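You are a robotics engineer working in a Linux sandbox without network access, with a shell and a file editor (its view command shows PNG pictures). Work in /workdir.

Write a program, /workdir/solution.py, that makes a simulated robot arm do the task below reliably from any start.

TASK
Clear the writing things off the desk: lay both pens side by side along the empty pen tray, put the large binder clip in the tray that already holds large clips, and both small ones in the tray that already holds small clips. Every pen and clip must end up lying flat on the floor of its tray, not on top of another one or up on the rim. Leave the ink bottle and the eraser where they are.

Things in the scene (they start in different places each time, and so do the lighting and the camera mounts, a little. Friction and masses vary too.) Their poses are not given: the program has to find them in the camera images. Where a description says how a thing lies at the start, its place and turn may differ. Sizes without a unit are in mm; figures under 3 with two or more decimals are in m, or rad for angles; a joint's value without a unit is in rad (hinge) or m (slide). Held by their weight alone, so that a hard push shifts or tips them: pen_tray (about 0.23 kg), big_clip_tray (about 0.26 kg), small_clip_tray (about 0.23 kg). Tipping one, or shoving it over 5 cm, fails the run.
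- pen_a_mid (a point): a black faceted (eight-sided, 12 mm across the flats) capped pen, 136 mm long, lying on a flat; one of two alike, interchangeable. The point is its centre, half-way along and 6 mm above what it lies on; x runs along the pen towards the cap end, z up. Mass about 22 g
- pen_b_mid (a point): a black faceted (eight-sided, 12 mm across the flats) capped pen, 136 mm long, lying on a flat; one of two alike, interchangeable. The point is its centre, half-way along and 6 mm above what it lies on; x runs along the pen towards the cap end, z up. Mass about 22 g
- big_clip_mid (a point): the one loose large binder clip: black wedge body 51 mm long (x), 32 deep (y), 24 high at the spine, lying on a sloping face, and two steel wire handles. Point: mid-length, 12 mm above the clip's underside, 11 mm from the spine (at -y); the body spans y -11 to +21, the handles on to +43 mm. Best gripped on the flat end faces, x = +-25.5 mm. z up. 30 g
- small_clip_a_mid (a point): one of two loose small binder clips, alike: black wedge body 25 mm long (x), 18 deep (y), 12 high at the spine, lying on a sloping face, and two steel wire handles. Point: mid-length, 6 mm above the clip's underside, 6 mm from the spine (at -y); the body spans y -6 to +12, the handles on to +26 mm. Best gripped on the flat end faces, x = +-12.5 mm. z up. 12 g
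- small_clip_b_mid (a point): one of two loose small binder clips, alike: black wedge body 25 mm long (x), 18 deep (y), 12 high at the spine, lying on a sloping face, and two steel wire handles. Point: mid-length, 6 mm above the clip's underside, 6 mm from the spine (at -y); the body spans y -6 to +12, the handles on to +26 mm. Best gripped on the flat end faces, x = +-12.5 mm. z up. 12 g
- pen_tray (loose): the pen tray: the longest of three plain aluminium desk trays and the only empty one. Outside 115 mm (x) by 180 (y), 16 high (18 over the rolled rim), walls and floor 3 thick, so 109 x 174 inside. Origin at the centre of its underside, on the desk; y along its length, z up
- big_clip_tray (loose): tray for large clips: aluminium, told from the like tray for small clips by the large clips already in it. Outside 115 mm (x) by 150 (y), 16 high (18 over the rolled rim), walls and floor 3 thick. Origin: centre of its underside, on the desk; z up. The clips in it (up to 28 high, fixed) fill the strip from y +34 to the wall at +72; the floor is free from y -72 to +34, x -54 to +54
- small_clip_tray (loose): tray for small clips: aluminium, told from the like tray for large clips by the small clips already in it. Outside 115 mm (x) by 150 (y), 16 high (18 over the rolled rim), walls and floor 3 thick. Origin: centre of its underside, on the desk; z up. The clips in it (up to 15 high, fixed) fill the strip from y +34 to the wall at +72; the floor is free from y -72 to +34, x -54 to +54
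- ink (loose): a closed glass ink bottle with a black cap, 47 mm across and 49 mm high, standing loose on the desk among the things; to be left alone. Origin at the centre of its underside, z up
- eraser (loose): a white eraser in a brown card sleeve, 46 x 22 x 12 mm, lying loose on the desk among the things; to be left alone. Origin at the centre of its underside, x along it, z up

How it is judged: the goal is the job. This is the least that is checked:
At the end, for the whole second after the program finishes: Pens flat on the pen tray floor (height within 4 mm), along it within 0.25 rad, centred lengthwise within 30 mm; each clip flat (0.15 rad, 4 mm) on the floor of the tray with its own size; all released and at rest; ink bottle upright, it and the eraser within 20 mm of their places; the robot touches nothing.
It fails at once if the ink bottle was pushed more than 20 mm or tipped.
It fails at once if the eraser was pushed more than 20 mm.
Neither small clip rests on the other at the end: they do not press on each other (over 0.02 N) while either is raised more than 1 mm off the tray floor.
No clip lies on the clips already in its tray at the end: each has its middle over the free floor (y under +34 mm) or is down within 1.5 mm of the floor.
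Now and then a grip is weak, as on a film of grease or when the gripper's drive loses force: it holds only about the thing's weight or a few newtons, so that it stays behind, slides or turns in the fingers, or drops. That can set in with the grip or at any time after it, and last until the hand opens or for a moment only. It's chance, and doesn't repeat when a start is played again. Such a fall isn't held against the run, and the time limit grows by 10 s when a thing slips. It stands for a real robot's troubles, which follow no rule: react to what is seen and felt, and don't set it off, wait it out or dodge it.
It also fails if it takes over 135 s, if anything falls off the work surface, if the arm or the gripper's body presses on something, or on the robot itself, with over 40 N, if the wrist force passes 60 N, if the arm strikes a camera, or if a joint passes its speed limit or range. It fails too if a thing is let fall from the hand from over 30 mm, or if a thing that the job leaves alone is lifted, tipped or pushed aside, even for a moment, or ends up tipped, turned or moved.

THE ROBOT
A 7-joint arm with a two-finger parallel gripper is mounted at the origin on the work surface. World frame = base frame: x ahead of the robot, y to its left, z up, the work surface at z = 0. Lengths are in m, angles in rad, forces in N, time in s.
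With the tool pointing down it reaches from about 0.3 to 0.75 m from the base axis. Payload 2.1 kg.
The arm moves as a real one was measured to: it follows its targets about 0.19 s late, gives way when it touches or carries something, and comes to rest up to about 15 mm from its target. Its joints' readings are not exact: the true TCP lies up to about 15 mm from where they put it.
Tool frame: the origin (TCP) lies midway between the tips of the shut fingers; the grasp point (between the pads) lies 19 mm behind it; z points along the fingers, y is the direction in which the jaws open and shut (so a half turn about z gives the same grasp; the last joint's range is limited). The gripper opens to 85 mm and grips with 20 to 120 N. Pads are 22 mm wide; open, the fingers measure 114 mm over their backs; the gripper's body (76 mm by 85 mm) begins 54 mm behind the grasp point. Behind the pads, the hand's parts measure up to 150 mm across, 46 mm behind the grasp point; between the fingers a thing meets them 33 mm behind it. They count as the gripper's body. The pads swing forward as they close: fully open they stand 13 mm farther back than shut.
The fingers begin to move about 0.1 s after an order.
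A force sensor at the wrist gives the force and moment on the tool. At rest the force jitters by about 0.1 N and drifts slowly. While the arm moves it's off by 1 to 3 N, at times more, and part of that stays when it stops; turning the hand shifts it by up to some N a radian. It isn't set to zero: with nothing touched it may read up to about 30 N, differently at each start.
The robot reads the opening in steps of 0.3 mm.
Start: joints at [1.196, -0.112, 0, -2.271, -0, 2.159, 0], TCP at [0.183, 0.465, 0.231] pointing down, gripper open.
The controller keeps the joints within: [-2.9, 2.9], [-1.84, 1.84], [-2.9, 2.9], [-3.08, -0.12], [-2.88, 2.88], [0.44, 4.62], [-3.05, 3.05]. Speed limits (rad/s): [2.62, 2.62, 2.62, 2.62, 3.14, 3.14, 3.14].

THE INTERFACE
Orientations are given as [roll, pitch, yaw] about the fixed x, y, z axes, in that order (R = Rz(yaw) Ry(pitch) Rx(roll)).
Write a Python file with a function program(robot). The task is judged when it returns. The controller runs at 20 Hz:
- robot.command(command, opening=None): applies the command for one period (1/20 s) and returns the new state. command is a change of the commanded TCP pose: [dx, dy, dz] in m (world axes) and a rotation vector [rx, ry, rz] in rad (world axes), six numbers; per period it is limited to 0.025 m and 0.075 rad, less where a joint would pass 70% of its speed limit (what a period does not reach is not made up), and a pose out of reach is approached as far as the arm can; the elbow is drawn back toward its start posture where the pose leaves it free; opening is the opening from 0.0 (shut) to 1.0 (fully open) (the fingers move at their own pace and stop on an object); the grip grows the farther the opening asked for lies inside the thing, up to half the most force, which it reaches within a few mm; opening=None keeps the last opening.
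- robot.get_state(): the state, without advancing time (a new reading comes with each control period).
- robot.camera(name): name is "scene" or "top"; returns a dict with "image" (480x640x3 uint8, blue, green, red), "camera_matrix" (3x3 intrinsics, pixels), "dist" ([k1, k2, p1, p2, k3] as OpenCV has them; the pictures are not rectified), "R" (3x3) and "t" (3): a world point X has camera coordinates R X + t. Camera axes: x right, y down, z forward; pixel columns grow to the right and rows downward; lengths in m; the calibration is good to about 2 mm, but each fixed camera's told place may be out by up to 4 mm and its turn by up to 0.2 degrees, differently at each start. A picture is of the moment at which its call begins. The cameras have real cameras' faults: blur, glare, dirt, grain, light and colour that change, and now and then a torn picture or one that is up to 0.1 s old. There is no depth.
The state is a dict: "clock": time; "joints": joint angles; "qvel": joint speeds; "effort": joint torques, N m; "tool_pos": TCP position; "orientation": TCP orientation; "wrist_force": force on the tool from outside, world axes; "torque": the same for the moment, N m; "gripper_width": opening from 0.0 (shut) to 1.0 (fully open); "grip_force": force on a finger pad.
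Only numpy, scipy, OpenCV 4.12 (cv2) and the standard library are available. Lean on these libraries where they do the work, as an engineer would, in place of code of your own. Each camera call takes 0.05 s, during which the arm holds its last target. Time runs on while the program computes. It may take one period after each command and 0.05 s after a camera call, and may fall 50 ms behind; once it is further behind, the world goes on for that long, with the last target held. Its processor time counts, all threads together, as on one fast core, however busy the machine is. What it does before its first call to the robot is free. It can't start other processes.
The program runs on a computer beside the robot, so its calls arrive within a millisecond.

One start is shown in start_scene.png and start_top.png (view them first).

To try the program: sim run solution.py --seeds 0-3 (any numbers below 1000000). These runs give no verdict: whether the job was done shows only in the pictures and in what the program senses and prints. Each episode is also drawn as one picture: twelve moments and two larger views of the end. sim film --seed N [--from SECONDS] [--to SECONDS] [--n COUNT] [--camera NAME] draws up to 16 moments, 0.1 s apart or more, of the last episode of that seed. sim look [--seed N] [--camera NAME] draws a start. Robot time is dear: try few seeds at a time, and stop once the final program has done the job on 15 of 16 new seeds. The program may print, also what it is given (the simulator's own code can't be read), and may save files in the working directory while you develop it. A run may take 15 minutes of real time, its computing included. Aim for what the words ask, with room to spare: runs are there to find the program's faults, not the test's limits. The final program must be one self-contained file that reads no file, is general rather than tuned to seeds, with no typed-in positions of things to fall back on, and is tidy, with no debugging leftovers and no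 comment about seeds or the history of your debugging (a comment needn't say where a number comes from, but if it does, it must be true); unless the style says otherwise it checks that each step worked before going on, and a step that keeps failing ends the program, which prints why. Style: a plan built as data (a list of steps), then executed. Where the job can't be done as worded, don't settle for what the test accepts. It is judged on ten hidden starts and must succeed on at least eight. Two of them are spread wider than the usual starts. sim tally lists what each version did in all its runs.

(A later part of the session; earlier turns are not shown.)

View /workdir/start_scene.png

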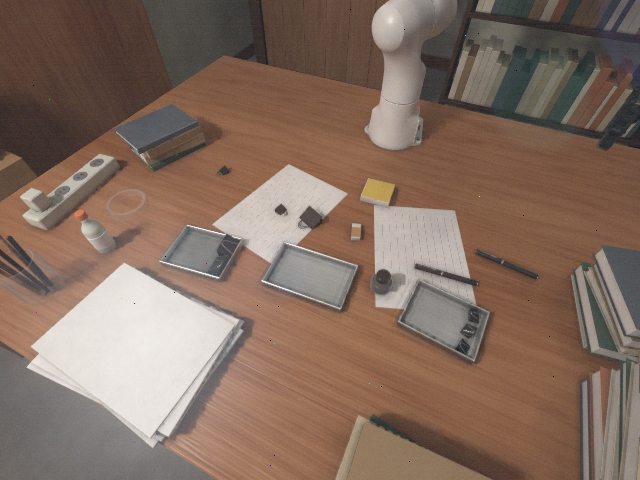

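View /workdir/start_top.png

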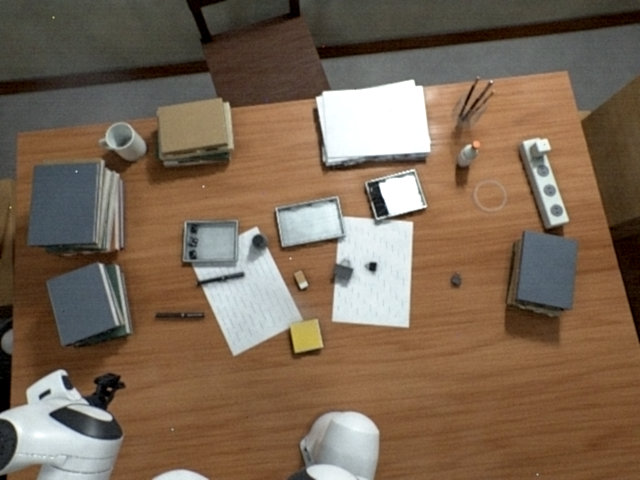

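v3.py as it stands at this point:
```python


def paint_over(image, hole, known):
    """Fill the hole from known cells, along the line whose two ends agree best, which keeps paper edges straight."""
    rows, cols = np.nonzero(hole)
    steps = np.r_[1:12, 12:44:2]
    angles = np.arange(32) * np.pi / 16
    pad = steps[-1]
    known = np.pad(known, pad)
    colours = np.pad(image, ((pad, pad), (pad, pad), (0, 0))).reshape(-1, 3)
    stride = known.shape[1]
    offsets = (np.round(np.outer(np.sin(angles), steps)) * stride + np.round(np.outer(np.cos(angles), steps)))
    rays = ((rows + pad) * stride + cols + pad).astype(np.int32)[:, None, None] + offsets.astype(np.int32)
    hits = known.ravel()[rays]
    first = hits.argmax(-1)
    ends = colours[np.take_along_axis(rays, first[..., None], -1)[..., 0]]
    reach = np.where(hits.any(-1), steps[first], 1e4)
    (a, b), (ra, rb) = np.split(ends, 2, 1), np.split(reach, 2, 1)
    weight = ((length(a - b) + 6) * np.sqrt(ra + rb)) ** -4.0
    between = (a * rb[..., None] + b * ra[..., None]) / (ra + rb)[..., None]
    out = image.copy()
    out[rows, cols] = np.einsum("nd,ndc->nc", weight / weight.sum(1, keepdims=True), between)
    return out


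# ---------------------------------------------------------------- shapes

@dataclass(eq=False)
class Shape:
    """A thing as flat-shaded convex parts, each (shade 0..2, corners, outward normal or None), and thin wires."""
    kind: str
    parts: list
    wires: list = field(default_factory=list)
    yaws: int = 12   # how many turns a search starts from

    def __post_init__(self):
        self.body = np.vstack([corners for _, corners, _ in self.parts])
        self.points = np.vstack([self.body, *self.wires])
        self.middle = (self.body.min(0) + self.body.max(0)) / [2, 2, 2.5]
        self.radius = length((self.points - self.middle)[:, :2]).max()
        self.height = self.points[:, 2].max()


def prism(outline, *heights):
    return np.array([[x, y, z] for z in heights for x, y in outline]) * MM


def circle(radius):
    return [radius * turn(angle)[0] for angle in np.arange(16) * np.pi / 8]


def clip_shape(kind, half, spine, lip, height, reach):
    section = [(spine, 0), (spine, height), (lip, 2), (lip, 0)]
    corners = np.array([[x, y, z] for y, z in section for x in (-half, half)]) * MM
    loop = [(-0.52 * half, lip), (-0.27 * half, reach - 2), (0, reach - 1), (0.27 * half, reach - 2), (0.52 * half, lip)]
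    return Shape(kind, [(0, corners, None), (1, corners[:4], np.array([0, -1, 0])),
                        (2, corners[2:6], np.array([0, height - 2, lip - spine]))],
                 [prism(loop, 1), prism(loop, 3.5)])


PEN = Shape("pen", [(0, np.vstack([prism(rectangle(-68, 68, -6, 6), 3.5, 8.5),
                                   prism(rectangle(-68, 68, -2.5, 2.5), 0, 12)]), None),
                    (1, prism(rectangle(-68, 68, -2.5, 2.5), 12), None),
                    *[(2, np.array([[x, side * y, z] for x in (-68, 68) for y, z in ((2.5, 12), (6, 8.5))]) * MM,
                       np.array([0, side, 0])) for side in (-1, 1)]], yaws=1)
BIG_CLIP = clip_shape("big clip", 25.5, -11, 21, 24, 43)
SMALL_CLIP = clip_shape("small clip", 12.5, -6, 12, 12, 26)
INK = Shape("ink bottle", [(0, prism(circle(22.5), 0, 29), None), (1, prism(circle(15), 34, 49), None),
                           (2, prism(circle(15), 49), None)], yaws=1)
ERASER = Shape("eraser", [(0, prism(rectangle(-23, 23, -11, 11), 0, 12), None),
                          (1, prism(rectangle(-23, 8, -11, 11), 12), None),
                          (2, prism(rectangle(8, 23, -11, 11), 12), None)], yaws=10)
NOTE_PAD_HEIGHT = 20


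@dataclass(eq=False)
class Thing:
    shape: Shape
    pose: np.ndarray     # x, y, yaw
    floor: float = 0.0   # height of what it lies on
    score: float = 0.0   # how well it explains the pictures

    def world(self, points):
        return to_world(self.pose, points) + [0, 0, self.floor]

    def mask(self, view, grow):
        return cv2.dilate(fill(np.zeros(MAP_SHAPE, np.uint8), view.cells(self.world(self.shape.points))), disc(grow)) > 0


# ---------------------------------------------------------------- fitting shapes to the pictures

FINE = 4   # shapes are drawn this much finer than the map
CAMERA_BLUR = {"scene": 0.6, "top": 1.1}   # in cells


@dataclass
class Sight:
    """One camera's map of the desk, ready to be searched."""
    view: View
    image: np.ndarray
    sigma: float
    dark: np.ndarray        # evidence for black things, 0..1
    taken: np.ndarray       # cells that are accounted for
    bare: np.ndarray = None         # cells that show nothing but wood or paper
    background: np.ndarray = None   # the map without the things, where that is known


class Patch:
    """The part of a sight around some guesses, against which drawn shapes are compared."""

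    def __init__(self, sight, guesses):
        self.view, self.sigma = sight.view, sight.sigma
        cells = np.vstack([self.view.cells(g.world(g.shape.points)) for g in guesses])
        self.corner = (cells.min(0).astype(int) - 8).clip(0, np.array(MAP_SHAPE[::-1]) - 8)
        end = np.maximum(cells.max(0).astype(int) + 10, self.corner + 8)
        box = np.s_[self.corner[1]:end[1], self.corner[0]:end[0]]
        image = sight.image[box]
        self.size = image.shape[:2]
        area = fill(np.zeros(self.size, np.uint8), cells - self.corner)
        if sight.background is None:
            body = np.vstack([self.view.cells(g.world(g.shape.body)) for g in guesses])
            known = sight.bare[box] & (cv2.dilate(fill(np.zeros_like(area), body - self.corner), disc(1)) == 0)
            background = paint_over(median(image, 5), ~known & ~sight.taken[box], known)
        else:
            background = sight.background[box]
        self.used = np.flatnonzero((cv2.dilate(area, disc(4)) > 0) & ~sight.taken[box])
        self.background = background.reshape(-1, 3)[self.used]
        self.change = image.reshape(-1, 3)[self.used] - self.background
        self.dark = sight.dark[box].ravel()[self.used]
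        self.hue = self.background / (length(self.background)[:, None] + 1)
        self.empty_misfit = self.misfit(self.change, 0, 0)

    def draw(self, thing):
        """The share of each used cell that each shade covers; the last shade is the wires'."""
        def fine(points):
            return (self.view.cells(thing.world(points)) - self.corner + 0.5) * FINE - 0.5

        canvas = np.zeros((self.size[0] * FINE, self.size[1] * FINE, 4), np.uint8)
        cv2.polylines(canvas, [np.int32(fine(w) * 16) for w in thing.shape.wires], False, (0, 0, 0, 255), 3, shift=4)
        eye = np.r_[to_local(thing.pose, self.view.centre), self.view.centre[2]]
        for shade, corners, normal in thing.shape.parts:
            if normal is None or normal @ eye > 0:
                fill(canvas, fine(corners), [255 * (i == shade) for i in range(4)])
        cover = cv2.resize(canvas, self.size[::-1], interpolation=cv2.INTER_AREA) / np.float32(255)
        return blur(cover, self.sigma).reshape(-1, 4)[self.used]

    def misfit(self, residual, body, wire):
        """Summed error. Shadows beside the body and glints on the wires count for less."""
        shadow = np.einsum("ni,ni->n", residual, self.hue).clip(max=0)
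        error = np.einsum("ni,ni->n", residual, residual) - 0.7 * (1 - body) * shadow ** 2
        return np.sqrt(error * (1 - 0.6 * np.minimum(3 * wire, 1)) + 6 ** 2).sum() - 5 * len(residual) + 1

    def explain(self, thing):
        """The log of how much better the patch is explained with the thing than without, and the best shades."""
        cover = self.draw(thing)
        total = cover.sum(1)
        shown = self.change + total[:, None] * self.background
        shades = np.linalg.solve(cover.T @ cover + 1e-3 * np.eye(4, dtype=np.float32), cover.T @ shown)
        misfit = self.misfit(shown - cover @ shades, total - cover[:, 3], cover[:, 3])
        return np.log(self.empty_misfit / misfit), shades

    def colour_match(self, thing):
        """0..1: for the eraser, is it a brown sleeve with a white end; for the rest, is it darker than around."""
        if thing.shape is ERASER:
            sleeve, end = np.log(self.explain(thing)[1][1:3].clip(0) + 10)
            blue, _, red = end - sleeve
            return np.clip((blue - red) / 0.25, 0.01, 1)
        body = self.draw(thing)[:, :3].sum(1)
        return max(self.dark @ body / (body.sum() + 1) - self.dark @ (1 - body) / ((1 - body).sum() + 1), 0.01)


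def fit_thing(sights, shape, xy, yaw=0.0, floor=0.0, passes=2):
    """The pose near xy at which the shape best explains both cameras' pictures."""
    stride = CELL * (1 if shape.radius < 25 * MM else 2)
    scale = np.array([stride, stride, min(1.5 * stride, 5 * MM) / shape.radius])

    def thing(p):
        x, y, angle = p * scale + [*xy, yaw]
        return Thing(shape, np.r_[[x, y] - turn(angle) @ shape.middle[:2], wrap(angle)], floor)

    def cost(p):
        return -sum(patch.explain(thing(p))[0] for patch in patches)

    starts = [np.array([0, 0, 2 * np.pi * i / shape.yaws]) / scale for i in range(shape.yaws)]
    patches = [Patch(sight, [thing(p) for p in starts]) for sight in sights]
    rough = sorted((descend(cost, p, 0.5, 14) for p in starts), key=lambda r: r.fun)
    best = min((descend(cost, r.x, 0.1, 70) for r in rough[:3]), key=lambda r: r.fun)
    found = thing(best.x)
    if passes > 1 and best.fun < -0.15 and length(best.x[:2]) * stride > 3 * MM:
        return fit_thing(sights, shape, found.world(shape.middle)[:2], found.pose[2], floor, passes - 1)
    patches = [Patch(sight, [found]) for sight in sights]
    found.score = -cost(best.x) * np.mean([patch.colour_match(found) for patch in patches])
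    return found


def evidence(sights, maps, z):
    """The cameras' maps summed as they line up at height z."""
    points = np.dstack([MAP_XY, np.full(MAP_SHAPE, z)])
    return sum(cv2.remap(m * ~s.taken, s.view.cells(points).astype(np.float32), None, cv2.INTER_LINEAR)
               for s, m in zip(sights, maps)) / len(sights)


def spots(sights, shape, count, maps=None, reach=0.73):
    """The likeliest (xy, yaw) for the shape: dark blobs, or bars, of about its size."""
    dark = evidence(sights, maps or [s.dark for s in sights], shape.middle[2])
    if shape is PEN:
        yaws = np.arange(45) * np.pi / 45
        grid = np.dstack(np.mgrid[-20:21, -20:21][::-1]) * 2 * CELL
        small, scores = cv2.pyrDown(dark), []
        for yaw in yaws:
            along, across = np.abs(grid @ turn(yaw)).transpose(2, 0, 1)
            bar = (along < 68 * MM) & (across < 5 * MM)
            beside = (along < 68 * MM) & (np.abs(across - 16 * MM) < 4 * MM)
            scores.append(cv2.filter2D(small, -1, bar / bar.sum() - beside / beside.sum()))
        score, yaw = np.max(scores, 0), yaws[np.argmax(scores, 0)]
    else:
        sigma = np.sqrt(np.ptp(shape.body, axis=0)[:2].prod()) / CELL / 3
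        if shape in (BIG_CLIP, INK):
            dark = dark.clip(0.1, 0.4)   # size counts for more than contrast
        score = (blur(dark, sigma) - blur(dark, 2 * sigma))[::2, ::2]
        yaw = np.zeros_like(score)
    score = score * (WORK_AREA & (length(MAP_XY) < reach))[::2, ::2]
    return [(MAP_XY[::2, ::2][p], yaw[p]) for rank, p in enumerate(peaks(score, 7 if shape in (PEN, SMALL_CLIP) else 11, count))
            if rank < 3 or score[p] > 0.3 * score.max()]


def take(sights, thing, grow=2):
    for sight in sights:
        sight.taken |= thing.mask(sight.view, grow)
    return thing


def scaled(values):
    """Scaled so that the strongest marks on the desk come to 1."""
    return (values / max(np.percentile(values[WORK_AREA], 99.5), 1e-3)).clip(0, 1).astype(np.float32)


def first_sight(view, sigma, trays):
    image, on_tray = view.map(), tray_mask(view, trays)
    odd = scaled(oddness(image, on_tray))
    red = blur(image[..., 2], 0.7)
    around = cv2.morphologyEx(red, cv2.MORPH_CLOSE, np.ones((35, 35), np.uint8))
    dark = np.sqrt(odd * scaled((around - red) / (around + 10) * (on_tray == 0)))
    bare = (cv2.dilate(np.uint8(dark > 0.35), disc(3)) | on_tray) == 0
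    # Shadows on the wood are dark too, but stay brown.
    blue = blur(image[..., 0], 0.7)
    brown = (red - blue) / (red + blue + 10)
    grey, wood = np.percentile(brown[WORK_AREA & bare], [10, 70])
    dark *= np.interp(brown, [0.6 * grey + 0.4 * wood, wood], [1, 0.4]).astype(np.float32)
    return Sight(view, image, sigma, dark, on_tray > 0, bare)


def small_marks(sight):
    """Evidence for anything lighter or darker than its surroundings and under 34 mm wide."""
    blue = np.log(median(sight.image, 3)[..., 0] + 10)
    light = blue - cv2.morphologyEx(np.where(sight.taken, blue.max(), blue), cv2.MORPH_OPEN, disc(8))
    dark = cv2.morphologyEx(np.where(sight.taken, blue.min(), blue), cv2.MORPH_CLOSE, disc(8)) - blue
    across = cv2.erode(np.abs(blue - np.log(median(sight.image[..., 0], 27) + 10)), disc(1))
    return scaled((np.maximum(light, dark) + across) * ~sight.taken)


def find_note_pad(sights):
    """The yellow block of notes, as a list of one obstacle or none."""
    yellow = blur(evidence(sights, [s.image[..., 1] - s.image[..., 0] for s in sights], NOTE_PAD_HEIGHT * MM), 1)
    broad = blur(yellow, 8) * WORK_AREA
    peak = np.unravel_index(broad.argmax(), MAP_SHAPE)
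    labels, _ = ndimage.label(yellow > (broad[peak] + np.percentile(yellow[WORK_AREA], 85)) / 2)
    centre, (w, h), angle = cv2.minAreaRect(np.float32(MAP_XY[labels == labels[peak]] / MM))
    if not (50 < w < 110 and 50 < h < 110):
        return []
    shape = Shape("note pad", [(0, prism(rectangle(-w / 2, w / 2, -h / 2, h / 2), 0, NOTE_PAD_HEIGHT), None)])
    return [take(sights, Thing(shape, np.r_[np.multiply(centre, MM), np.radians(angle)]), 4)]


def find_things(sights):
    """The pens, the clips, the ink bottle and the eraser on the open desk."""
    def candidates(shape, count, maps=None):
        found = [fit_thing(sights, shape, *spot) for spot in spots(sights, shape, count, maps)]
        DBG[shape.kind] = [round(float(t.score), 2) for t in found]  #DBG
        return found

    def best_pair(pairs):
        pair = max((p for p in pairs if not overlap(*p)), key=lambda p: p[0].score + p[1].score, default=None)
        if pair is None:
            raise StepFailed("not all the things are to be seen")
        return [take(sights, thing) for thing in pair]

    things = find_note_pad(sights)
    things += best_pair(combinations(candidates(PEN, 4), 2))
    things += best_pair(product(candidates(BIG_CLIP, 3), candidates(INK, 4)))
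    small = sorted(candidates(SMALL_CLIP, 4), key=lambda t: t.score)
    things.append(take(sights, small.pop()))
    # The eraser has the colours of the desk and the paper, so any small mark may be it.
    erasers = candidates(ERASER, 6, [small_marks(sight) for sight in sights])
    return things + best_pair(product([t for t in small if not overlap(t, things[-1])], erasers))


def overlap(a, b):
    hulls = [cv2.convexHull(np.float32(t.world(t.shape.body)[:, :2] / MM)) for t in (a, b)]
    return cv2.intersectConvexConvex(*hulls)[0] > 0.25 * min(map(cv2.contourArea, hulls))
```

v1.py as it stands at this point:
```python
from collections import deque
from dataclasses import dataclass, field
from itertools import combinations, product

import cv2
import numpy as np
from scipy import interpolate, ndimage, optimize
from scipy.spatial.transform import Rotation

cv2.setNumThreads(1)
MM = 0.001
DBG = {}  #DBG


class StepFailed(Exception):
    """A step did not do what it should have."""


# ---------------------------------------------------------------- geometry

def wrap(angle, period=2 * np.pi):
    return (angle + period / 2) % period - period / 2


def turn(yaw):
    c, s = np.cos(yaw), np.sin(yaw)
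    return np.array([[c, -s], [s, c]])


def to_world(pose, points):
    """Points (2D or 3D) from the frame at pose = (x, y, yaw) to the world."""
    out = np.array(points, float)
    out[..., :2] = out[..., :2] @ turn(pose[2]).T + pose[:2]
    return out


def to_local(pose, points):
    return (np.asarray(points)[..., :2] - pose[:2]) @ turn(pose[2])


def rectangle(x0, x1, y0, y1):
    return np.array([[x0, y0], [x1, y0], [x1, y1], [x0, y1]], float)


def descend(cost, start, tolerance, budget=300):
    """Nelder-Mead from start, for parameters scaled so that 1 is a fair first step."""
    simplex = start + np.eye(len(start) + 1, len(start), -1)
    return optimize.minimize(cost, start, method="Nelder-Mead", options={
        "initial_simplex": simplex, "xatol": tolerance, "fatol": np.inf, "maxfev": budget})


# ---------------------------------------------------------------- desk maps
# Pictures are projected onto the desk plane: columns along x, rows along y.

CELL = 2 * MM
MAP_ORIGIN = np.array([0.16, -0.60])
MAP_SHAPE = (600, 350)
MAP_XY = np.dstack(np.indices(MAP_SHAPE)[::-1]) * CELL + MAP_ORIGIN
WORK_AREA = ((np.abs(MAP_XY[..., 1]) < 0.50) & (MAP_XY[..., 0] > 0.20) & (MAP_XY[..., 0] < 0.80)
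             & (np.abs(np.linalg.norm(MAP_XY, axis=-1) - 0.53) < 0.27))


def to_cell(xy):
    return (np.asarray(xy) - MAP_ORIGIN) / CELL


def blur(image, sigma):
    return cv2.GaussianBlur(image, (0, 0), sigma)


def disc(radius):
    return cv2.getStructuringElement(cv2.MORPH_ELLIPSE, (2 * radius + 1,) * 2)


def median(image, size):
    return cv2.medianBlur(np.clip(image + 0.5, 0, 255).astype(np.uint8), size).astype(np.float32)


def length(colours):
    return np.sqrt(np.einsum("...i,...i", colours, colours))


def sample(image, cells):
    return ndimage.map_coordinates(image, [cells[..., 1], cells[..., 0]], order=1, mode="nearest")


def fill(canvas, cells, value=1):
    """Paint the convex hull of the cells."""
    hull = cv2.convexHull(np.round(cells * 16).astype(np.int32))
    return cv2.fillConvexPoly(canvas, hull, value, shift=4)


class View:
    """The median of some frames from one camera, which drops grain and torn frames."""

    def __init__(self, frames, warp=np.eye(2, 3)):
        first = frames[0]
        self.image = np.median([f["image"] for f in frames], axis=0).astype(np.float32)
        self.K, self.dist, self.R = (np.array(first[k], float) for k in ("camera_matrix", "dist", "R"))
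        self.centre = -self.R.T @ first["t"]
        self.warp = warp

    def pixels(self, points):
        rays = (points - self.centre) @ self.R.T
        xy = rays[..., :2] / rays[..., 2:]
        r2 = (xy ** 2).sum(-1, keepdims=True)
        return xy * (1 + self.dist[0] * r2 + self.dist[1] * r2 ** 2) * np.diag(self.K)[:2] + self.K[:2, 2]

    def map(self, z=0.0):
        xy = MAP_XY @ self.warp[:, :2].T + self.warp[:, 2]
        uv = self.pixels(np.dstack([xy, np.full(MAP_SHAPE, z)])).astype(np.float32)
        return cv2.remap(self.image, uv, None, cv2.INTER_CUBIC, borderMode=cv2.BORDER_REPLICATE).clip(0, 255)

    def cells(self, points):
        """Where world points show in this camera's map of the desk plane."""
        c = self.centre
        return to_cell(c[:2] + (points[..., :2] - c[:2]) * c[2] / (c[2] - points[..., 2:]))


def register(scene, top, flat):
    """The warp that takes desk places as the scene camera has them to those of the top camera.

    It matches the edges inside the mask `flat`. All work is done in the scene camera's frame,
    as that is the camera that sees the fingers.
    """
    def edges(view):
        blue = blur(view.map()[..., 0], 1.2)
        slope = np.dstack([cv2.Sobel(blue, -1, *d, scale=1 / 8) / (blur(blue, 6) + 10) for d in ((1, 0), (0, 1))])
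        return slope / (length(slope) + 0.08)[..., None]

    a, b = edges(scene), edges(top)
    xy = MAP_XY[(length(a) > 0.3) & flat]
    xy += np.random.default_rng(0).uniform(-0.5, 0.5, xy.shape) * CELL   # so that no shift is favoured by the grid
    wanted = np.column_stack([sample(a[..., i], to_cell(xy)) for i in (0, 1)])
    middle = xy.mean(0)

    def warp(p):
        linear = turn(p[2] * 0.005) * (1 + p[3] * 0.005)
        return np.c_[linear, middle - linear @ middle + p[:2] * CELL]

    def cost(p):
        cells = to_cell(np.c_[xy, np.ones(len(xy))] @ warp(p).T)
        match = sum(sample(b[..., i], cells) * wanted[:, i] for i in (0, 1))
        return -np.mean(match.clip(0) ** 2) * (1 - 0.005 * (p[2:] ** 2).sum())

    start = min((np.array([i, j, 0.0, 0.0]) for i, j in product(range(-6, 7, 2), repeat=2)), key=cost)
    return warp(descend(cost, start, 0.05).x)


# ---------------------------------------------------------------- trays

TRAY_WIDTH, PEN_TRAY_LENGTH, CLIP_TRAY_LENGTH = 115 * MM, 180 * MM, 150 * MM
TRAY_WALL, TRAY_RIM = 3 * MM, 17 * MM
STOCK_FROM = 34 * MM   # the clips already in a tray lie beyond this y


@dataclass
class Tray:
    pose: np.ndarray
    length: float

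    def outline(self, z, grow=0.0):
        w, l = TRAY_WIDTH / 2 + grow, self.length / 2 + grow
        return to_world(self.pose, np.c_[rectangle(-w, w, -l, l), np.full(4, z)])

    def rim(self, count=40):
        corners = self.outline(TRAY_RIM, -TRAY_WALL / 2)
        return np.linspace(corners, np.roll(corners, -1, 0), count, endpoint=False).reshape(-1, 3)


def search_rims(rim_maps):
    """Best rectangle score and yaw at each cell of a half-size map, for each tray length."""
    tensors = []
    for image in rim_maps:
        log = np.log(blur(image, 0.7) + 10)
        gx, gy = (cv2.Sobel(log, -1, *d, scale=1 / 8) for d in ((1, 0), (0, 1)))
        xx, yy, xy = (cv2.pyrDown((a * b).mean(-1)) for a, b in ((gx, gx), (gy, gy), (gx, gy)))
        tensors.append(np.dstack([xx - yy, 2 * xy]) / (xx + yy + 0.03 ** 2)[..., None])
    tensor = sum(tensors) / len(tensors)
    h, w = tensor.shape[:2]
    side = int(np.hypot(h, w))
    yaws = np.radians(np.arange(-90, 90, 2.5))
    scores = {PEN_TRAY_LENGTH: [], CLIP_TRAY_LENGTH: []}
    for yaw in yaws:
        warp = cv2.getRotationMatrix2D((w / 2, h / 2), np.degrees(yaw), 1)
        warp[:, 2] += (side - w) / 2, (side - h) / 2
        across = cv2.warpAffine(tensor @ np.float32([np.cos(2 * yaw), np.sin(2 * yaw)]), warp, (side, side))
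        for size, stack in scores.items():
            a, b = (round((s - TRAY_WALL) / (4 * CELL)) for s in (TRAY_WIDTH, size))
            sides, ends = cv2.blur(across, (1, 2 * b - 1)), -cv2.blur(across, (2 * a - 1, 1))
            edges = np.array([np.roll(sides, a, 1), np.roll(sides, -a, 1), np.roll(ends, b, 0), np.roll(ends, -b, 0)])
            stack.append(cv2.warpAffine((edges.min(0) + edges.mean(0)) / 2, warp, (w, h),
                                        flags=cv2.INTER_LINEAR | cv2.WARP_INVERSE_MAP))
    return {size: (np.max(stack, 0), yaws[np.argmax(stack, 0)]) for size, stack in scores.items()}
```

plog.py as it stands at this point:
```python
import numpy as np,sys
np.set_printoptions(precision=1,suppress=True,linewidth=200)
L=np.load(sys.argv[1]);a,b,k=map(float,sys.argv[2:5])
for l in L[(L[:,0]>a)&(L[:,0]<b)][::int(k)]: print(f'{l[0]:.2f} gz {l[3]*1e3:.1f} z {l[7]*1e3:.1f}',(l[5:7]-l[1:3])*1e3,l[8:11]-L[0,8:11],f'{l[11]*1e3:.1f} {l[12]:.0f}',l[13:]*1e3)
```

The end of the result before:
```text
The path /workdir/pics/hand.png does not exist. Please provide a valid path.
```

```bash
cd /workdir; python3 - <<'E'
s=open('v3.py').read()
s=s.replace("yaw=0.0, floor=0.0, passes=2):","yaw=0.0, floor=0.0, yaws=None, passes=2):").replace("2 * np.pi * i / shape.yaws]) / scale for i in range(shape.yaws)]","angle]) / scale for angle in np.linspace(0, 2 * np.pi, yaws or shape.yaws, False)]").replace("found.pose[2], floor, passes - 1)","found.pose[2], floor, yaws, passes - 1)")
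open('v3.py','w').write(s)
s=open('v1.py').read()
s=s.replace('''

def search_rims''','''
    def free_floor(self):
        """Lower and upper (x, y) of the floor that things may lie on, in the tray's frame."""
        half = np.array([TRAY_WIDTH, self.length]) / 2 - TRAY_WALL
        return -half, half if self.length == PEN_TRAY_LENGTH else np.array([half[0], STOCK_FROM])

    def covers(self, xy):
        return (np.abs(to_local(self.pose, xy)) < np.array([TRAY_WIDTH, self.length]) / 2).all()

    def obstacle_points(self):
        points = [around(self.outline(TRAY_RIM + MM, grow), 36) for grow in (0, -TRAY_WALL)]
        if self.length == CLIP_TRAY_LENGTH:
            points.append(around(to_world(self.pose, prism(rectangle(-54, 54, STOCK_FROM / MM, 72), 28)), 22))
        return np.vstack(points)


def search_rims''',1)
s=s.replace('''    def rim(self, count=40):
        corners = self.outline(TRAY_RIM, -TRAY_WALL / 2)
        return np.linspace(corners, np.roll(corners, -1, 0), count, endpoint=False).reshape(-1, 3)''','''    def rim(self):
        return around(self.outline(TRAY_RIM, -TRAY_WALL / 2), 40)''')
s=s.replace('''def descend(''','''def around(corners, count):
    """Points round a polygon, count to a side."""
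    return np.linspace(corners, np.roll(corners, -1, 0), count, endpoint=False).reshape(-1, corners.shape[1])


def descend(''')
open('v1.py','w').write(s)
E
cat > v5.py <<'E'


# ---------------------------------------------------------------- what is known of the desk

@dataclass(frozen=True)
class Handling:
    """How a kind of thing is gripped and laid down; lengths in mm."""
    width: float     # between the pads
    jaw_turn: float  # hand's yaw less the thing's
    shifts: tuple    # where along the pads it may be gripped, best first
    slots: tuple     # where its middle should go in the tray


HANDLING = {
    "pen": Handling(12, 0, (0, 8, -8, 16, -16, 24, -24, 32, -32), ((-18, 0), (18, 0))),
    "big clip": Handling(51, np.pi / 2, (0, 4, -4), ((0, -19),)),
    "small clip": Handling(25, np.pi / 2, (1, 4, -2), ((-23, -19), (23, -19))),
}


def footprint(thing):
    """Points round the thing's outline, at its full height."""
    if thing.shape is INK:
        return thing.world(np.vstack([prism(circle(23.5), 36), prism(circle(15), 49)]))
    outline = cv2.convexHull(np.float32(thing.shape.points[:, :2]))[:, 0]
    return thing.world(around(np.c_[outline, np.full(len(outline), thing.shape.height)], 16))


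def box_distance(local, low, high):
    """Distance of points from a rectangle, negative inside."""
    beyond = np.maximum(low - local, local - high)
    return length(beyond.clip(0)) + beyond.max(-1).clip(max=0)


def hand_clearance(pose, gap, floor, points):
    """The room round the fingers when they stand on the floor at pose (x, y, yaw)."""
    local = np.abs(to_local(pose, points)) - [0, gap / 2]
    return min(box_distance(local[points[:, 2] > floor + bottom], [-half, inner], [half, outer]).min(initial=0.1)
               for half, inner, outer, bottom, _ in np.array(FINGER_BOXES) * MM)


class Desk:
    """The trays and things, as last seen or put."""

    def __init__(self, robot):
        self.robot = robot
        self.warps = [np.eye(2, 3)] * 2
        views = self.photograph()
        self.trays = find_trays(views)
        self.warps = [view.warp for view in views]
        sights = [first_sight(view, sigma, self.trays.values()) for view, sigma in zip(views, CAMERA_BLUR.values())]
        things = find_things(sights)
        self.items = [t for t in things if t.shape.kind in HANDLING]
        self.others = [t for t in things if t not in self.items]
        self.lost = set()   # items that may be anywhere
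        self.scene_view, self.backdrop = views[0], sights[0].image.copy()
        self.empty = []     # each camera's map with the items painted out
        for sight in sights:
            hole = np.any([t.mask(sight.view, 5) for t in self.items], 0) & (tray_mask(sight.view, self.trays.values()) == 0)
            hole &= ~np.any([t.mask(sight.view, 0) for t in self.others], 0)
            self.empty.append(paint_over(sight.image, hole, sight.bare & ~sight.taken & ~hole))
        DBG.setdefault("looks", []).append((sights, [Thing(t.shape, t.pose.copy(), t.floor) for t in things]))  #DBG
        print([(t.shape.kind, t.pose.round(3).tolist(), round(float(t.score), 2)) for t in things])  #DBG

    def photograph(self):
        frames = [[self.robot.camera(name) for name in CAMERA_BLUR] for _ in range(5)]
        return [View(series, warp) for series, warp in zip(zip(*frames), self.warps)]

    def floor_at(self, xy):
        return TRAY_WALL if any(tray.covers(xy) for tray in self.trays.values()) else 0.0

    def obstacles(self, xy, radius, but=None):
        points = np.vstack([tray.obstacle_points() for tray in self.trays.values()]
                           + [footprint(t) for t in self.items + self.others if t is not but])
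        return points[length(points[:, :2] - xy) < radius]

    def lift_out(self, item):
        """Note that the item has left its place."""
        gone = item.mask(self.scene_view, 5)
        self.backdrop[gone] = self.empty[0][gone]

    def look_again(self):
        """Find every item anew, by how the pictures differ from the desk without them."""
        sights = []
        for view, sigma, empty in zip(self.photograph(), CAMERA_BLUR.values(), self.empty):
            image = view.map()
            background = empty * median(128 * (image + 5) / (empty + 5), 51) / 128
            change = cv2.morphologyEx(length(blur(image - background, 0.7)) / (length(background) + 60),
                                      cv2.MORPH_OPEN, disc(1))
            sights.append(Sight(view, image, sigma, scaled(change), np.zeros(MAP_SHAPE, bool), background=background))
        self.backdrop = sights[0].image.copy()
        missing = []
        for item in sorted(self.items, key=lambda t: (t in self.lost, -t.shape.radius)):
            middle = item.world(item.shape.middle)[:2]
            best = fit_thing(sights, item.shape, middle, item.pose[2], item.floor, yaws=1)
            if item in self.lost or best.score < 0.25:
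                best = max([best] + [fit_thing(sights, item.shape, xy, yaw, self.floor_at(xy))
                                     for xy, yaw in spots(sights, item.shape, 3, reach=0.8)], key=lambda t: t.score)
            print("   seen", item.shape.kind, best.pose.round(3), ((best.pose - item.pose) * 1e3).round(), round(best.score, 2))  #DBG
            if best.score < 0.05:
                missing.append(item.shape.kind)
                continue
            item.pose, item.floor = take(sights, best).pose, best.floor
            self.lost.discard(item)
        DBG["looks"].append((sights, [Thing(t.shape, t.pose.copy(), t.floor) for t in self.items]))  #DBG
        if missing:
            raise StepFailed("cannot see the " + " or the ".join(missing))

    def in_place(self, item):
        """Is it wholly on the free floor of its tray, clear of the other items and, if a pen, straight?"""
        tray = self.trays[item.shape.kind]
        if box_distance(to_local(tray.pose, footprint(item)), *tray.free_floor()).max() > MM:
            return False
        if item.shape is PEN and abs(wrap(item.pose[2] - tray.pose[2] - np.pi / 2, np.pi)) > 0.15:
            return False
        outlines = {t: cv2.convexHull(np.float32(footprint(t)[:, :2] / MM)) for t in self.items}
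        return all(cv2.intersectConvexConvex(outlines[item], outlines[t])[0] < 5 for t in self.items if t is not item)

    def free_spot(self, near):
        """A hand pose with bare desk all round it, its jaws square to the scene camera."""
        def merit(pose):
            room = hand_clearance(pose, PROBE_GAP, 0, points)
            return min(room, 35 * MM) - 0.03 * length(pose[:2] - near)

        points = self.obstacles(near, np.inf)
        places = [radius * turn(bearing)[:, 0] for radius in (0.40, 0.45, 0.50) for bearing in np.arange(-0.8, 0.81, 0.05)]
        return max((np.r_[xy, np.arctan2(*(self.scene_view.centre[:2] - xy)[::-1])] for xy in places), key=merit)

    def choose_grasp(self, item):
        """The hand pose and opening that leave most room, both to the item and to all else; and that room."""
        how, options = HANDLING[item.shape.kind], []
        points = self.obstacles(item.pose[:2], 0.14, but=item)
        frame = item.pose + [0, 0, how.jaw_turn]
        for shift, play, aside in product(how.shifts, (10, 8, 6, 4), (0, 2, -2, 4, -4)):
            pose, gap = np.r_[to_world(frame, [shift * MM, aside * MM]), frame[2]], (how.width + 2 * play) * MM
            room = hand_clearance(pose, gap, item.floor, points) / MM
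            risk = (2 * np.exp(-room / 3) + np.exp((abs(aside) - play) / 3)
                    + 0.25 * ((shift - how.shifts[0]) / max(how.shifts)) ** 2)
            options.append((risk, pose, gap, room * MM))
        return min(options, key=lambda option: option[0])[1:]

    def choose_place(self, item, grip, gap, hand_yaw):
        """The hand pose that lays the item, held at grip (its pose in the hand's frame), with most room round it."""
        how, tray, options = HANDLING[item.shape.kind], self.trays[item.shape.kind], []
        points = self.obstacles(tray.pose[:2], 0.16, but=item)
        low, high = item.shape.points[:, :2].min(0), item.shape.points[:, :2].max(0)
        nudges = list(product((0, -7, 7), (0,) if item.shape is PEN else (0, -14, 14)))
        angles = np.arange(8) * np.pi / 4 if item.shape is BIG_CLIP else (np.pi / 2, -np.pi / 2)
        for slot, nudge, angle in product(how.slots, nudges, angles):
            yaw = tray.pose[2] + angle
            pose = np.r_[to_world(tray.pose, np.add(slot, nudge) * MM) - turn(yaw) @ (low + high) / 2, yaw]
            hand = np.r_[pose[:2] - turn(yaw - grip[2]) @ grip[:2], yaw - grip[2]]
            bearing = np.arctan2(hand[1], hand[0])
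            hand[2] = bearing + wrap(hand[2] - bearing)
            if abs(hand[2] - bearing) < WRIST_RANGE:
                room = min(hand_clearance(hand, gap, TRAY_WALL, points), box_distance(to_local(pose, points), low, high).min())
                merit = min(room / MM, 12) - 0.8 * np.hypot(*nudge) - abs(hand[2] - hand_yaw) - 20 * length(hand[:2])
                options.append((merit, hand, pose))
        return max(options, key=lambda option: option[0])[1:]

    def carry_path(self, item, start, end):
        """A low path that keeps the item away from what it must not fall on."""
        def nearness(path, thing):
            return length(path[:, :2] - thing.pose[:2]) - thing.shape.radius - item.shape.radius

        def risk(bulge):
            path = arc(start, end, bulge)
            radius = length(path[:, :2])
            if radius.min() < min(0.36, radius[0]) or radius.max() > max(0.70, radius[0], radius[-1]) + MM:
                return np.inf
            alone = sum(np.mean(np.exp(-nearness(path, t).clip(0) / 0.02)) for t in self.others if t.shape in (INK, ERASER))
            trays = sum(np.mean([tray.covers(p) for p in path]) for tray in self.trays.values())
            return 3 * alone + 0.5 * trays + 2 * abs(bulge) + 20 * max(np.abs(path[:, 1]).max() - 0.42, 0)

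        path = arc(start, end, min(np.linspace(-0.15, 0.15, 11), key=risk))
        ink = next(t for t in self.others if t.shape is INK)
        path[:, 2] = CARRY_HEIGHT if length(path[:, :2] - ink.pose[:2]).min() > 0.115 else TRAVEL_HEIGHT
        return path


# ---------------------------------------------------------------- the steps

TRAVEL_HEIGHT = 70 * MM   # of the TCP: clears the ink bottle
CARRY_HEIGHT = 46 * MM    # clears all else
PROBE_GAP = 40 * MM
TIP_CLEARANCE = 2 * MM    # of the closed finger tips above the floor
RELEASE_PLAY = 3.5 * MM   # on each side
WRIST_RANGE = 2.6         # of the hand's yaw, about the arm's bearing


class Job:
    """The steps of the plan. Each checks its own outcome and raises StepFailed if it is wrong."""

    def __init__(self, robot):
        self.robot, self.arm = robot, Arm(robot)
        self.desk = None
        self.calibrated = self.checked = False
        self.grip = None

    def travel(self, pose):
        """Go, empty-handed, over the pose (x, y, yaw), with whichever half turn of the hand is nearer."""
        arm, bearing = self.arm, np.arctan2(pose[1], pose[0])
        turns = [t for t in wrap(pose[2] + np.array([0, np.pi]) - bearing) if abs(t) < WRIST_RANGE - 0.5]
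        yaw = bearing + min(turns, key=lambda t: abs(bearing + t - arm.goal[3]))
        arm.rise(TRAVEL_HEIGHT)
        path = arc(arm.goal, [*pose[:2], TRAVEL_HEIGHT, yaw])
        path[:, 2] = np.interp(np.linspace(0, 1, len(path)) ** 2, [0, 1], path[[0, -1], 2])
        arm.follow(path)

    def sight_hand(self):
        arm = self.arm
        arm.settle(4 * MM)
        for _ in range(2):
            view = View([self.robot.camera("scene") for _ in range(3)])
            arm.step(arm.goal)
            seen = sight_fingers(view, self.desk.backdrop, arm.tcp, arm.attitude, arm.gap)
            if seen is not None:
                ray = seen - view.centre
                if arm.calibration.observe(arm.state, np.c_[np.eye(2), -ray[:2] / ray[2]], seen, 1.5 * MM):
                    return True
            print("   no sight", DBG["hand"][-1][2])  #DBG
        return False

    def feel_floor(self, floor, margin):
        """Touch the floor with the open finger tips, and learn its height."""
        arm = self.arm
        expected = floor - pad_setback(arm.gap)
        height = arm.touch_down(expected, margin)
        if height > expected + margin or not arm.calibration.observe(arm.state, np.eye(3)[2:], [0, 0, expected], MM):
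            raise StepFailed("the fingers met something above the floor")
        return height - expected + floor

    def survey(self):
        self.desk = Desk(self.robot)

    def calibrate(self):
        self.arm.gap_order = PROBE_GAP
        self.travel(self.desk.free_spot(np.mean([self.arm.goal[:2]] + [t.pose[:2] for t in self.to_do()[:1]], 0)))
        if not self.sight_hand():
            raise StepFailed("the fingers cannot be made out in the picture")
        self.feel_floor(0, 18 * MM)
        self.arm.rise(TRAVEL_HEIGHT)
        self.calibrated = True

    def pick(self, item):
        arm, how = self.arm, HANDLING[item.shape.kind]
        pose, gap, room = self.desk.choose_grasp(item)
        print("   grasp", (to_local(item.pose, pose) * 1e3).round(), round(gap * 1e3), round(room * 1e3))  #DBG
        width = how.width * MM
        self.checked = False
        arm.gap_order = gap
        self.travel(pose)
        self.sight_hand()
        floor = self.feel_floor(item.floor, 7 * MM)
        arm.move([*pose[:2], floor + TIP_CLEARANCE - pad_setback(width), arm.goal[3]])
        arm.settle(1.2 * MM, 0.7)
        self.desk.lost.add(item)
        arm.set_gap(0)
        print("   grip", round(arm.gap * 1e3, 1), round(arm.state["grip_force"]), ((arm.tcp - arm.goal[:3]) * 1e3).round(1))  #DBG
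        if abs(arm.gap - width) > 3 * MM:
            raise StepFailed(f"the fingers closed to {arm.gap / MM:.0f} mm, not {how.width} mm")
        hand = np.r_[arm.tcp[:2], arm.goal[3]]
        self.grip = np.array([to_local(hand, item.pose)[0], 0, item.pose[2] - hand[2]])
        self.grip_height = arm.tcp[2] - floor
        arm.held_width = width
        arm.rise(CARRY_HEIGHT)
        self.desk.lift_out(item)

    def place(self, item):
        arm = self.arm
        gap = arm.held_width + 2 * RELEASE_PLAY
        hand, pose = self.desk.choose_place(item, self.grip, gap, arm.goal[3])
        path = self.desk.carry_path(item, arm.goal, [*hand[:2], 0, hand[2]])
        arm.rise(path[0, 2])
        arm.follow(path)
        arm.settle(4 * MM)
        expected = TRAY_WALL + self.grip_height
        height = arm.touch_down(expected, 7 * MM)
        print("   down", round((height - expected) * 1e3, 1), round(arm.gap * 1e3, 1), round(arm.state["grip_force"]), ((arm.tcp - arm.goal[:3]) * 1e3).round(1))  #DBG
        arm.move([*hand[:2], height, hand[2]])
        arm.held_width = None
        arm.set_gap(gap)
        item.pose, item.floor = pose, TRAY_WALL
        arm.rise(TRAVEL_HEIGHT)
        if height > expected + 7 * MM:
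            raise StepFailed("it came down above the tray's floor")
        self.desk.lost.discard(item)

    def inspect(self):
        """Take the arm out of the cameras' way and see where everything is."""
        arm = self.arm
        arm.rise(TRAVEL_HEIGHT)
        path = arc(arm.goal, arm.home)
        path[:, 2] = np.interp(np.linspace(1, 0, len(path)) ** 2, [0, 1], path[[-1, 0], 2])
        arm.follow(path)
        arm.hold(0.2)
        self.desk.look_again()
        self.checked = True

    def let_go(self):
        """After a failure: set down whatever is held, open a little and back off upwards."""
        arm = self.arm
        if arm.held_width:
            arm.held_width = None
            arm.touch_down(arm.goal[2] / 2, arm.goal[2] / 2)
        if arm.gap_order == 0:
            arm.set_gap(min(arm.gap + 2 * RELEASE_PLAY, FULL_GAP))
        arm.rise(TRAVEL_HEIGHT)

    def to_do(self):
        """The items not yet in place: the nearest first, but cramped ones last, when there may be more room."""
        left = [t for t in self.desk.items if not self.desk.in_place(t)]
        cramped = {t: self.desk.choose_grasp(t)[2] < 7 * MM for t in left}
        order, here = [], self.arm.goal[:2]
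        while left:
            order.append(min(left, key=lambda t: (cramped[t], length(t.pose[:2] - here))))
            left.remove(order[-1])
            here = self.desk.trays[order[-1].shape.kind].pose[:2]
        return order


# ---------------------------------------------------------------- the plan

MAX_TRIES = 4


class Step(NamedTuple):
    action: str        # a method of Job
    item: Thing = None

    def __str__(self):
        return f"{self.action} {self.item.shape.kind}" if self.item else self.action


def make_plan(job):
    """The steps that remain, given what is known."""
    if job.desk is None:
        return [Step("survey")]
    moves = [Step(action, item) for item in job.to_do() for action in ("pick", "place")]
    if not moves:
        return []
    return ([] if job.calibrated else [Step("calibrate")]) + moves + [Step("inspect")]


RECOVERY = [Step("let_go"), Step("inspect")]


def program(robot):
    job, failures, picks = Job(robot), Counter(), Counter()
    plan = make_plan(job)
    while plan:
        step, *plan = plan
        print(f"{robot.get_state()['clock']:5.1f} s  {step}")
        picks[step.item] += step.action == "pick"
        if picks[step.item] > MAX_TRIES:
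            print(f"Giving up: the {step.item.shape.kind} is still not in place after {MAX_TRIES} tries.")
            return
        try:
            getattr(job, step.action)(*([step.item] if step.item else []))
        except StepFailed as why:
            print(f"         {step} failed: {why}")
            failures[step] += 1
            if failures[step] >= MAX_TRIES:
                print(f"Giving up: {step} failed {MAX_TRIES} times.")
                return
            plan = RECOVERY if job.desk else []
        plan = plan or make_plan(job)
    print("Done: both pens and all three clips were seen in their trays.")
E
cat > dbg.py <<'E'


_program = program
def program(robot):
    import pickle
    key = int(abs(robot.camera('top')['t'][0]) * 1e7) % 100000
    print('KEY', key)
    try:
        _program(robot)
    finally:
        pickle.dump(dict(log=np.array(DBG.get('log', [])),
            hand=[(v.image.astype(np.uint8), [v.pixels(t.world(p)) for _, p, _ in t.shape.parts], sc) for v, t, sc in DBG.get('hand', [])],
            looks=[[(s.image.astype(np.uint8), s.dark.astype(np.float16), [s.view.cells(t.world(t.shape.points)) for t in th], None if s.background is None else s.background.clip(0,255).astype(np.uint8), s.view.centre, [(t.shape.kind,t.pose,t.floor) for t in th]) for s in S] for S, th in DBG.get('looks', [])]), open(f'data/r_{key}.pkl', 'wb'))
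E
cat > go.sh <<'E'
cat v0.py v1.py v2.py v3.py v4.py v5.py > lib.py; cat lib.py dbg.py > dev.py; grep -v '#DBG' lib.py > solution.py
sim run dev.py --seeds $1 > out.txt; cp out.txt data/out_$1.txt
awk '/^seed .*:/{s=$2;sub(":","",s)} /KEY/{print "mv data/r_"$2".pkl data/run"s".pkl"}' out.txt | sh
E
cat > v0.py <<'E'
"""Clear two pens and three binder clips off a desk into their trays.

Both cameras' pictures are projected onto the desk, and 3D shapes of the things are fitted to them. The arm's own
error is learnt by sighting the fingers and touching the desk. The plan is a list of steps; when one fails, the arm
lets go, looks again, and a new plan is made from what it sees.
"""
E
sed -i 's/import deque/import Counter, deque/; s/^from itertools.*/&\nfrom typing import NamedTuple/' v1.py
cat > show.py <<'E'
import pickle,sys,cv2,numpy as np
d=pickle.load(open(f'data/run{sys.argv[1]}.pkl','rb')); T=[]
for im,parts,sc in d['hand'][:14]:
    c=np.vstack(parts[:2]).mean(0); k=3.5;n=270
    im=cv2.warpAffine(im,np.array([[k,0,n/2-k*c[0]],[0,k,n/2-k*c[1]]]),(n,n))
    for p in parts[:4]: cv2.polylines(im,[cv2.convexHull(np.int32(((p-c)*k+n/2)*16))],True,(0,255,0),1,shift=4)
    cv2.putText(im,f'{sc:.2f}',(5,260),0,.6,(0,0,255),2);T.append(im)
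T+=[T[0]*0]*(-len(T)%7); H=np.vstack([np.hstack(T[i:i+7]) for i in range(0,len(T),7)]); T=[]
for L in d['looks'][:6]:
    for im,dk,pts,*_ in L:
        im=im.copy()
        for p in pts: cv2.polylines(im,[cv2.convexHull(np.int32(p*16))],True,(0,255,0),1,shift=4)
        T.append(im[40:560,20:335])
T+=[T[0]*0]*(-len(T)%6); cv2.imwrite('pics/show.png',np.vstack([H]+[np.hstack(T[i:i+6]) for i in range(0,len(T),6)]))
E
sed -i "s/L=np.load(sys.argv\[1\])/import pickle;L=pickle.load(open(f'data\/run{sys.argv[1]}.pkl','rb'))['log']/" plog.py
sh go.sh 1; cat out.txt; python3 show.py 1
```

```text
seed 1: ran (77.34 s, 8.44 s of it while the program computed)
  peaks (forces smoothed over 0.04 s; joint_speed as a share of its limit): {'wrist_N': 9.65, 'joint_speed': 0.49}
  printed:
    KEY 67165
      0.1 s  survey
    [('note pad', [0.317, 0.006, 0.54], 0.0), ('pen', [0.453, 0.247, 0.81], 1.33), ('pen', [0.476, 0.147, 0.152], 1.27), ('big clip', [0.347, -0.371, -1.718], 1.85), ('ink bottle', [0.441, 0.041, 0.431], 0.75), ('small clip', [0.474, -0.034, -2.117], 1.56), ('small clip', [0.357, -0.25, 0.575], 0.65), ('eraser', [0.526, 0.072, -2.868], 2.69)]
      5.1 s  calibrate
       obs [0.35 0.36 0.07] [-3.7 -2.6] [0. 0. 0.] 0.6 1.23
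       obs [0.35 0.36 0.  ] [-4.3] [-3.7 -2.4 -0.1] 1.2 False
     10.6 s  pick pen
       grasp [0. 0.] 32 68
       obs [0.46 0.25 0.07] [-3.7  0.1] [-8.2  0.8 -4.3] 2.7 1.3
       obs [0.47 0.25 0.  ] [-0.3] [-10.9   0.8  -4.3] 0.1 False
       grip 9.8 61 [2.9 2.4 0. ]
     16.5 s  place pen
       down -0.6 9.8 61 [ 1.3 -0.5 14. ]
     22.1 s  pick small clip
       grasp [0. 1.] 45 34
       obs [ 0.48 -0.04  0.07] [-1.1 -0.8] [-10.    4.5  -4.5] 0.3 1.18
       obs [ 0.49 -0.04  0.  ] [0.1] [-11.2   4.1  -4.2] 0.0 False
       grip 21.3 62 [ 1.6 -0.3  1. ]
             pick small clip failed: the fingers closed to 21 mm, not 25 mm
     28.7 s  let_go
     29.6 s  inspect
       seen pen [ 0.627 -0.055  1.701] [ 8. -3. -0.] 0.8
       seen pen [0.476 0.147 0.152] [0. 0. 0.] 1.37
       seen big clip [ 0.347 -0.371 -1.718] [0. 0. 0.] 1.84
       seen small clip [ 0.357 -0.249  0.576] [0. 0. 1.] 0.92
       seen small clip [ 0.475 -0.03  -2.131] [  1.   4. -14.] 1.56
     33.7 s  pick pen
       grasp [0. 0.] 32 43
       obs [0.49 0.15 0.07] [1.5 0.3] [-10.9   1.8  -4.5] 0.8 1.26
       obs [0.49 0.15 0.  ] [-0.2] [-11.    1.8  -4.3] 0.0 False
       grip 9.8 60 [ 2.6  1.1 -0.8]
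     40.1 s  place pen
       down -0.5 11.3 19 [0.9 0.2 9.6]
     46.2 s  pick small clip
       grasp [-0.  1.] 45 33
       obs [ 0.48 -0.03  0.07] [-0.2  1.7] [-10.2   3.9  -4.4] 0.8 1.07
       obs [ 0.49 -0.03  0.  ] [0.1] [-10.9   4.6  -4.2] 0.0 False
       grip 21.6 63 [1.4 0.1 1. ]
             pick small clip failed: the fingers closed to 22 mm, not 25 mm
     52.8 s  let_go
     53.6 s  inspect
       seen pen [ 0.629 -0.055  1.7  ] [ 1.  0. -1.] 0.86
       seen pen [ 0.671 -0.05   1.723] [10. -4. 22.] 0.63
       seen big clip [ 0.347 -0.371 -1.718] [0. 0. 0.] 1.89
       seen small clip [ 0.357 -0.249  0.576] [0. 0. 0.] 0.94
       seen small clip [ 0.476 -0.026 -2.132] [ 0.  4. -1.] 1.71
     57.6 s  pick small clip
       grasp [-0.  1.] 45 32
       obs [ 0.49 -0.03  0.07] [-0.9  0.1] [-10.4   4.4  -4.5] 0.3 1.11
       obs [ 0.49 -0.03  0.  ] [-0.] [-11.1   4.6  -4.2] 0.0 False
       grip 21.8 59 [ 4.6 -0.   0.1]
             pick small clip failed: the fingers closed to 22 mm, not 25 mm
     64.3 s  let_go
     65.1 s  inspect
       seen pen [ 0.629 -0.054  1.703] [-0.  0.  2.] 0.83
       seen pen [ 0.671 -0.05   1.715] [-0. -0. -9.] 0.64
       seen big clip [ 0.347 -0.371 -1.718] [0. 0. 0.] 1.89
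       seen small clip [ 0.357 -0.249  0.576] [0. 0. 0.] 0.97
       seen small clip [ 0.48  -0.022 -2.114] [ 4.  4. 18.] 1.58
     69.4 s  pick small clip
       grasp [-0.  1.] 45 32
       obs [ 0.49 -0.03  0.07] [-1.5  0.6] [-10.6   4.4  -4.5] 0.9 1.13
       obs [ 0.49 -0.03  0.  ] [-0.] [-11.5   4.6  -4.2] 0.0 False
       grip 21.8 59 [4.4 0.2 0.1]
             pick small clip failed: the fingers closed to 22 mm, not 25 mm
    Giving up: pick small clip failed 4 times.
seed 1 drawn, picture: /workdir/pics/film_51_1.png
1 run
```

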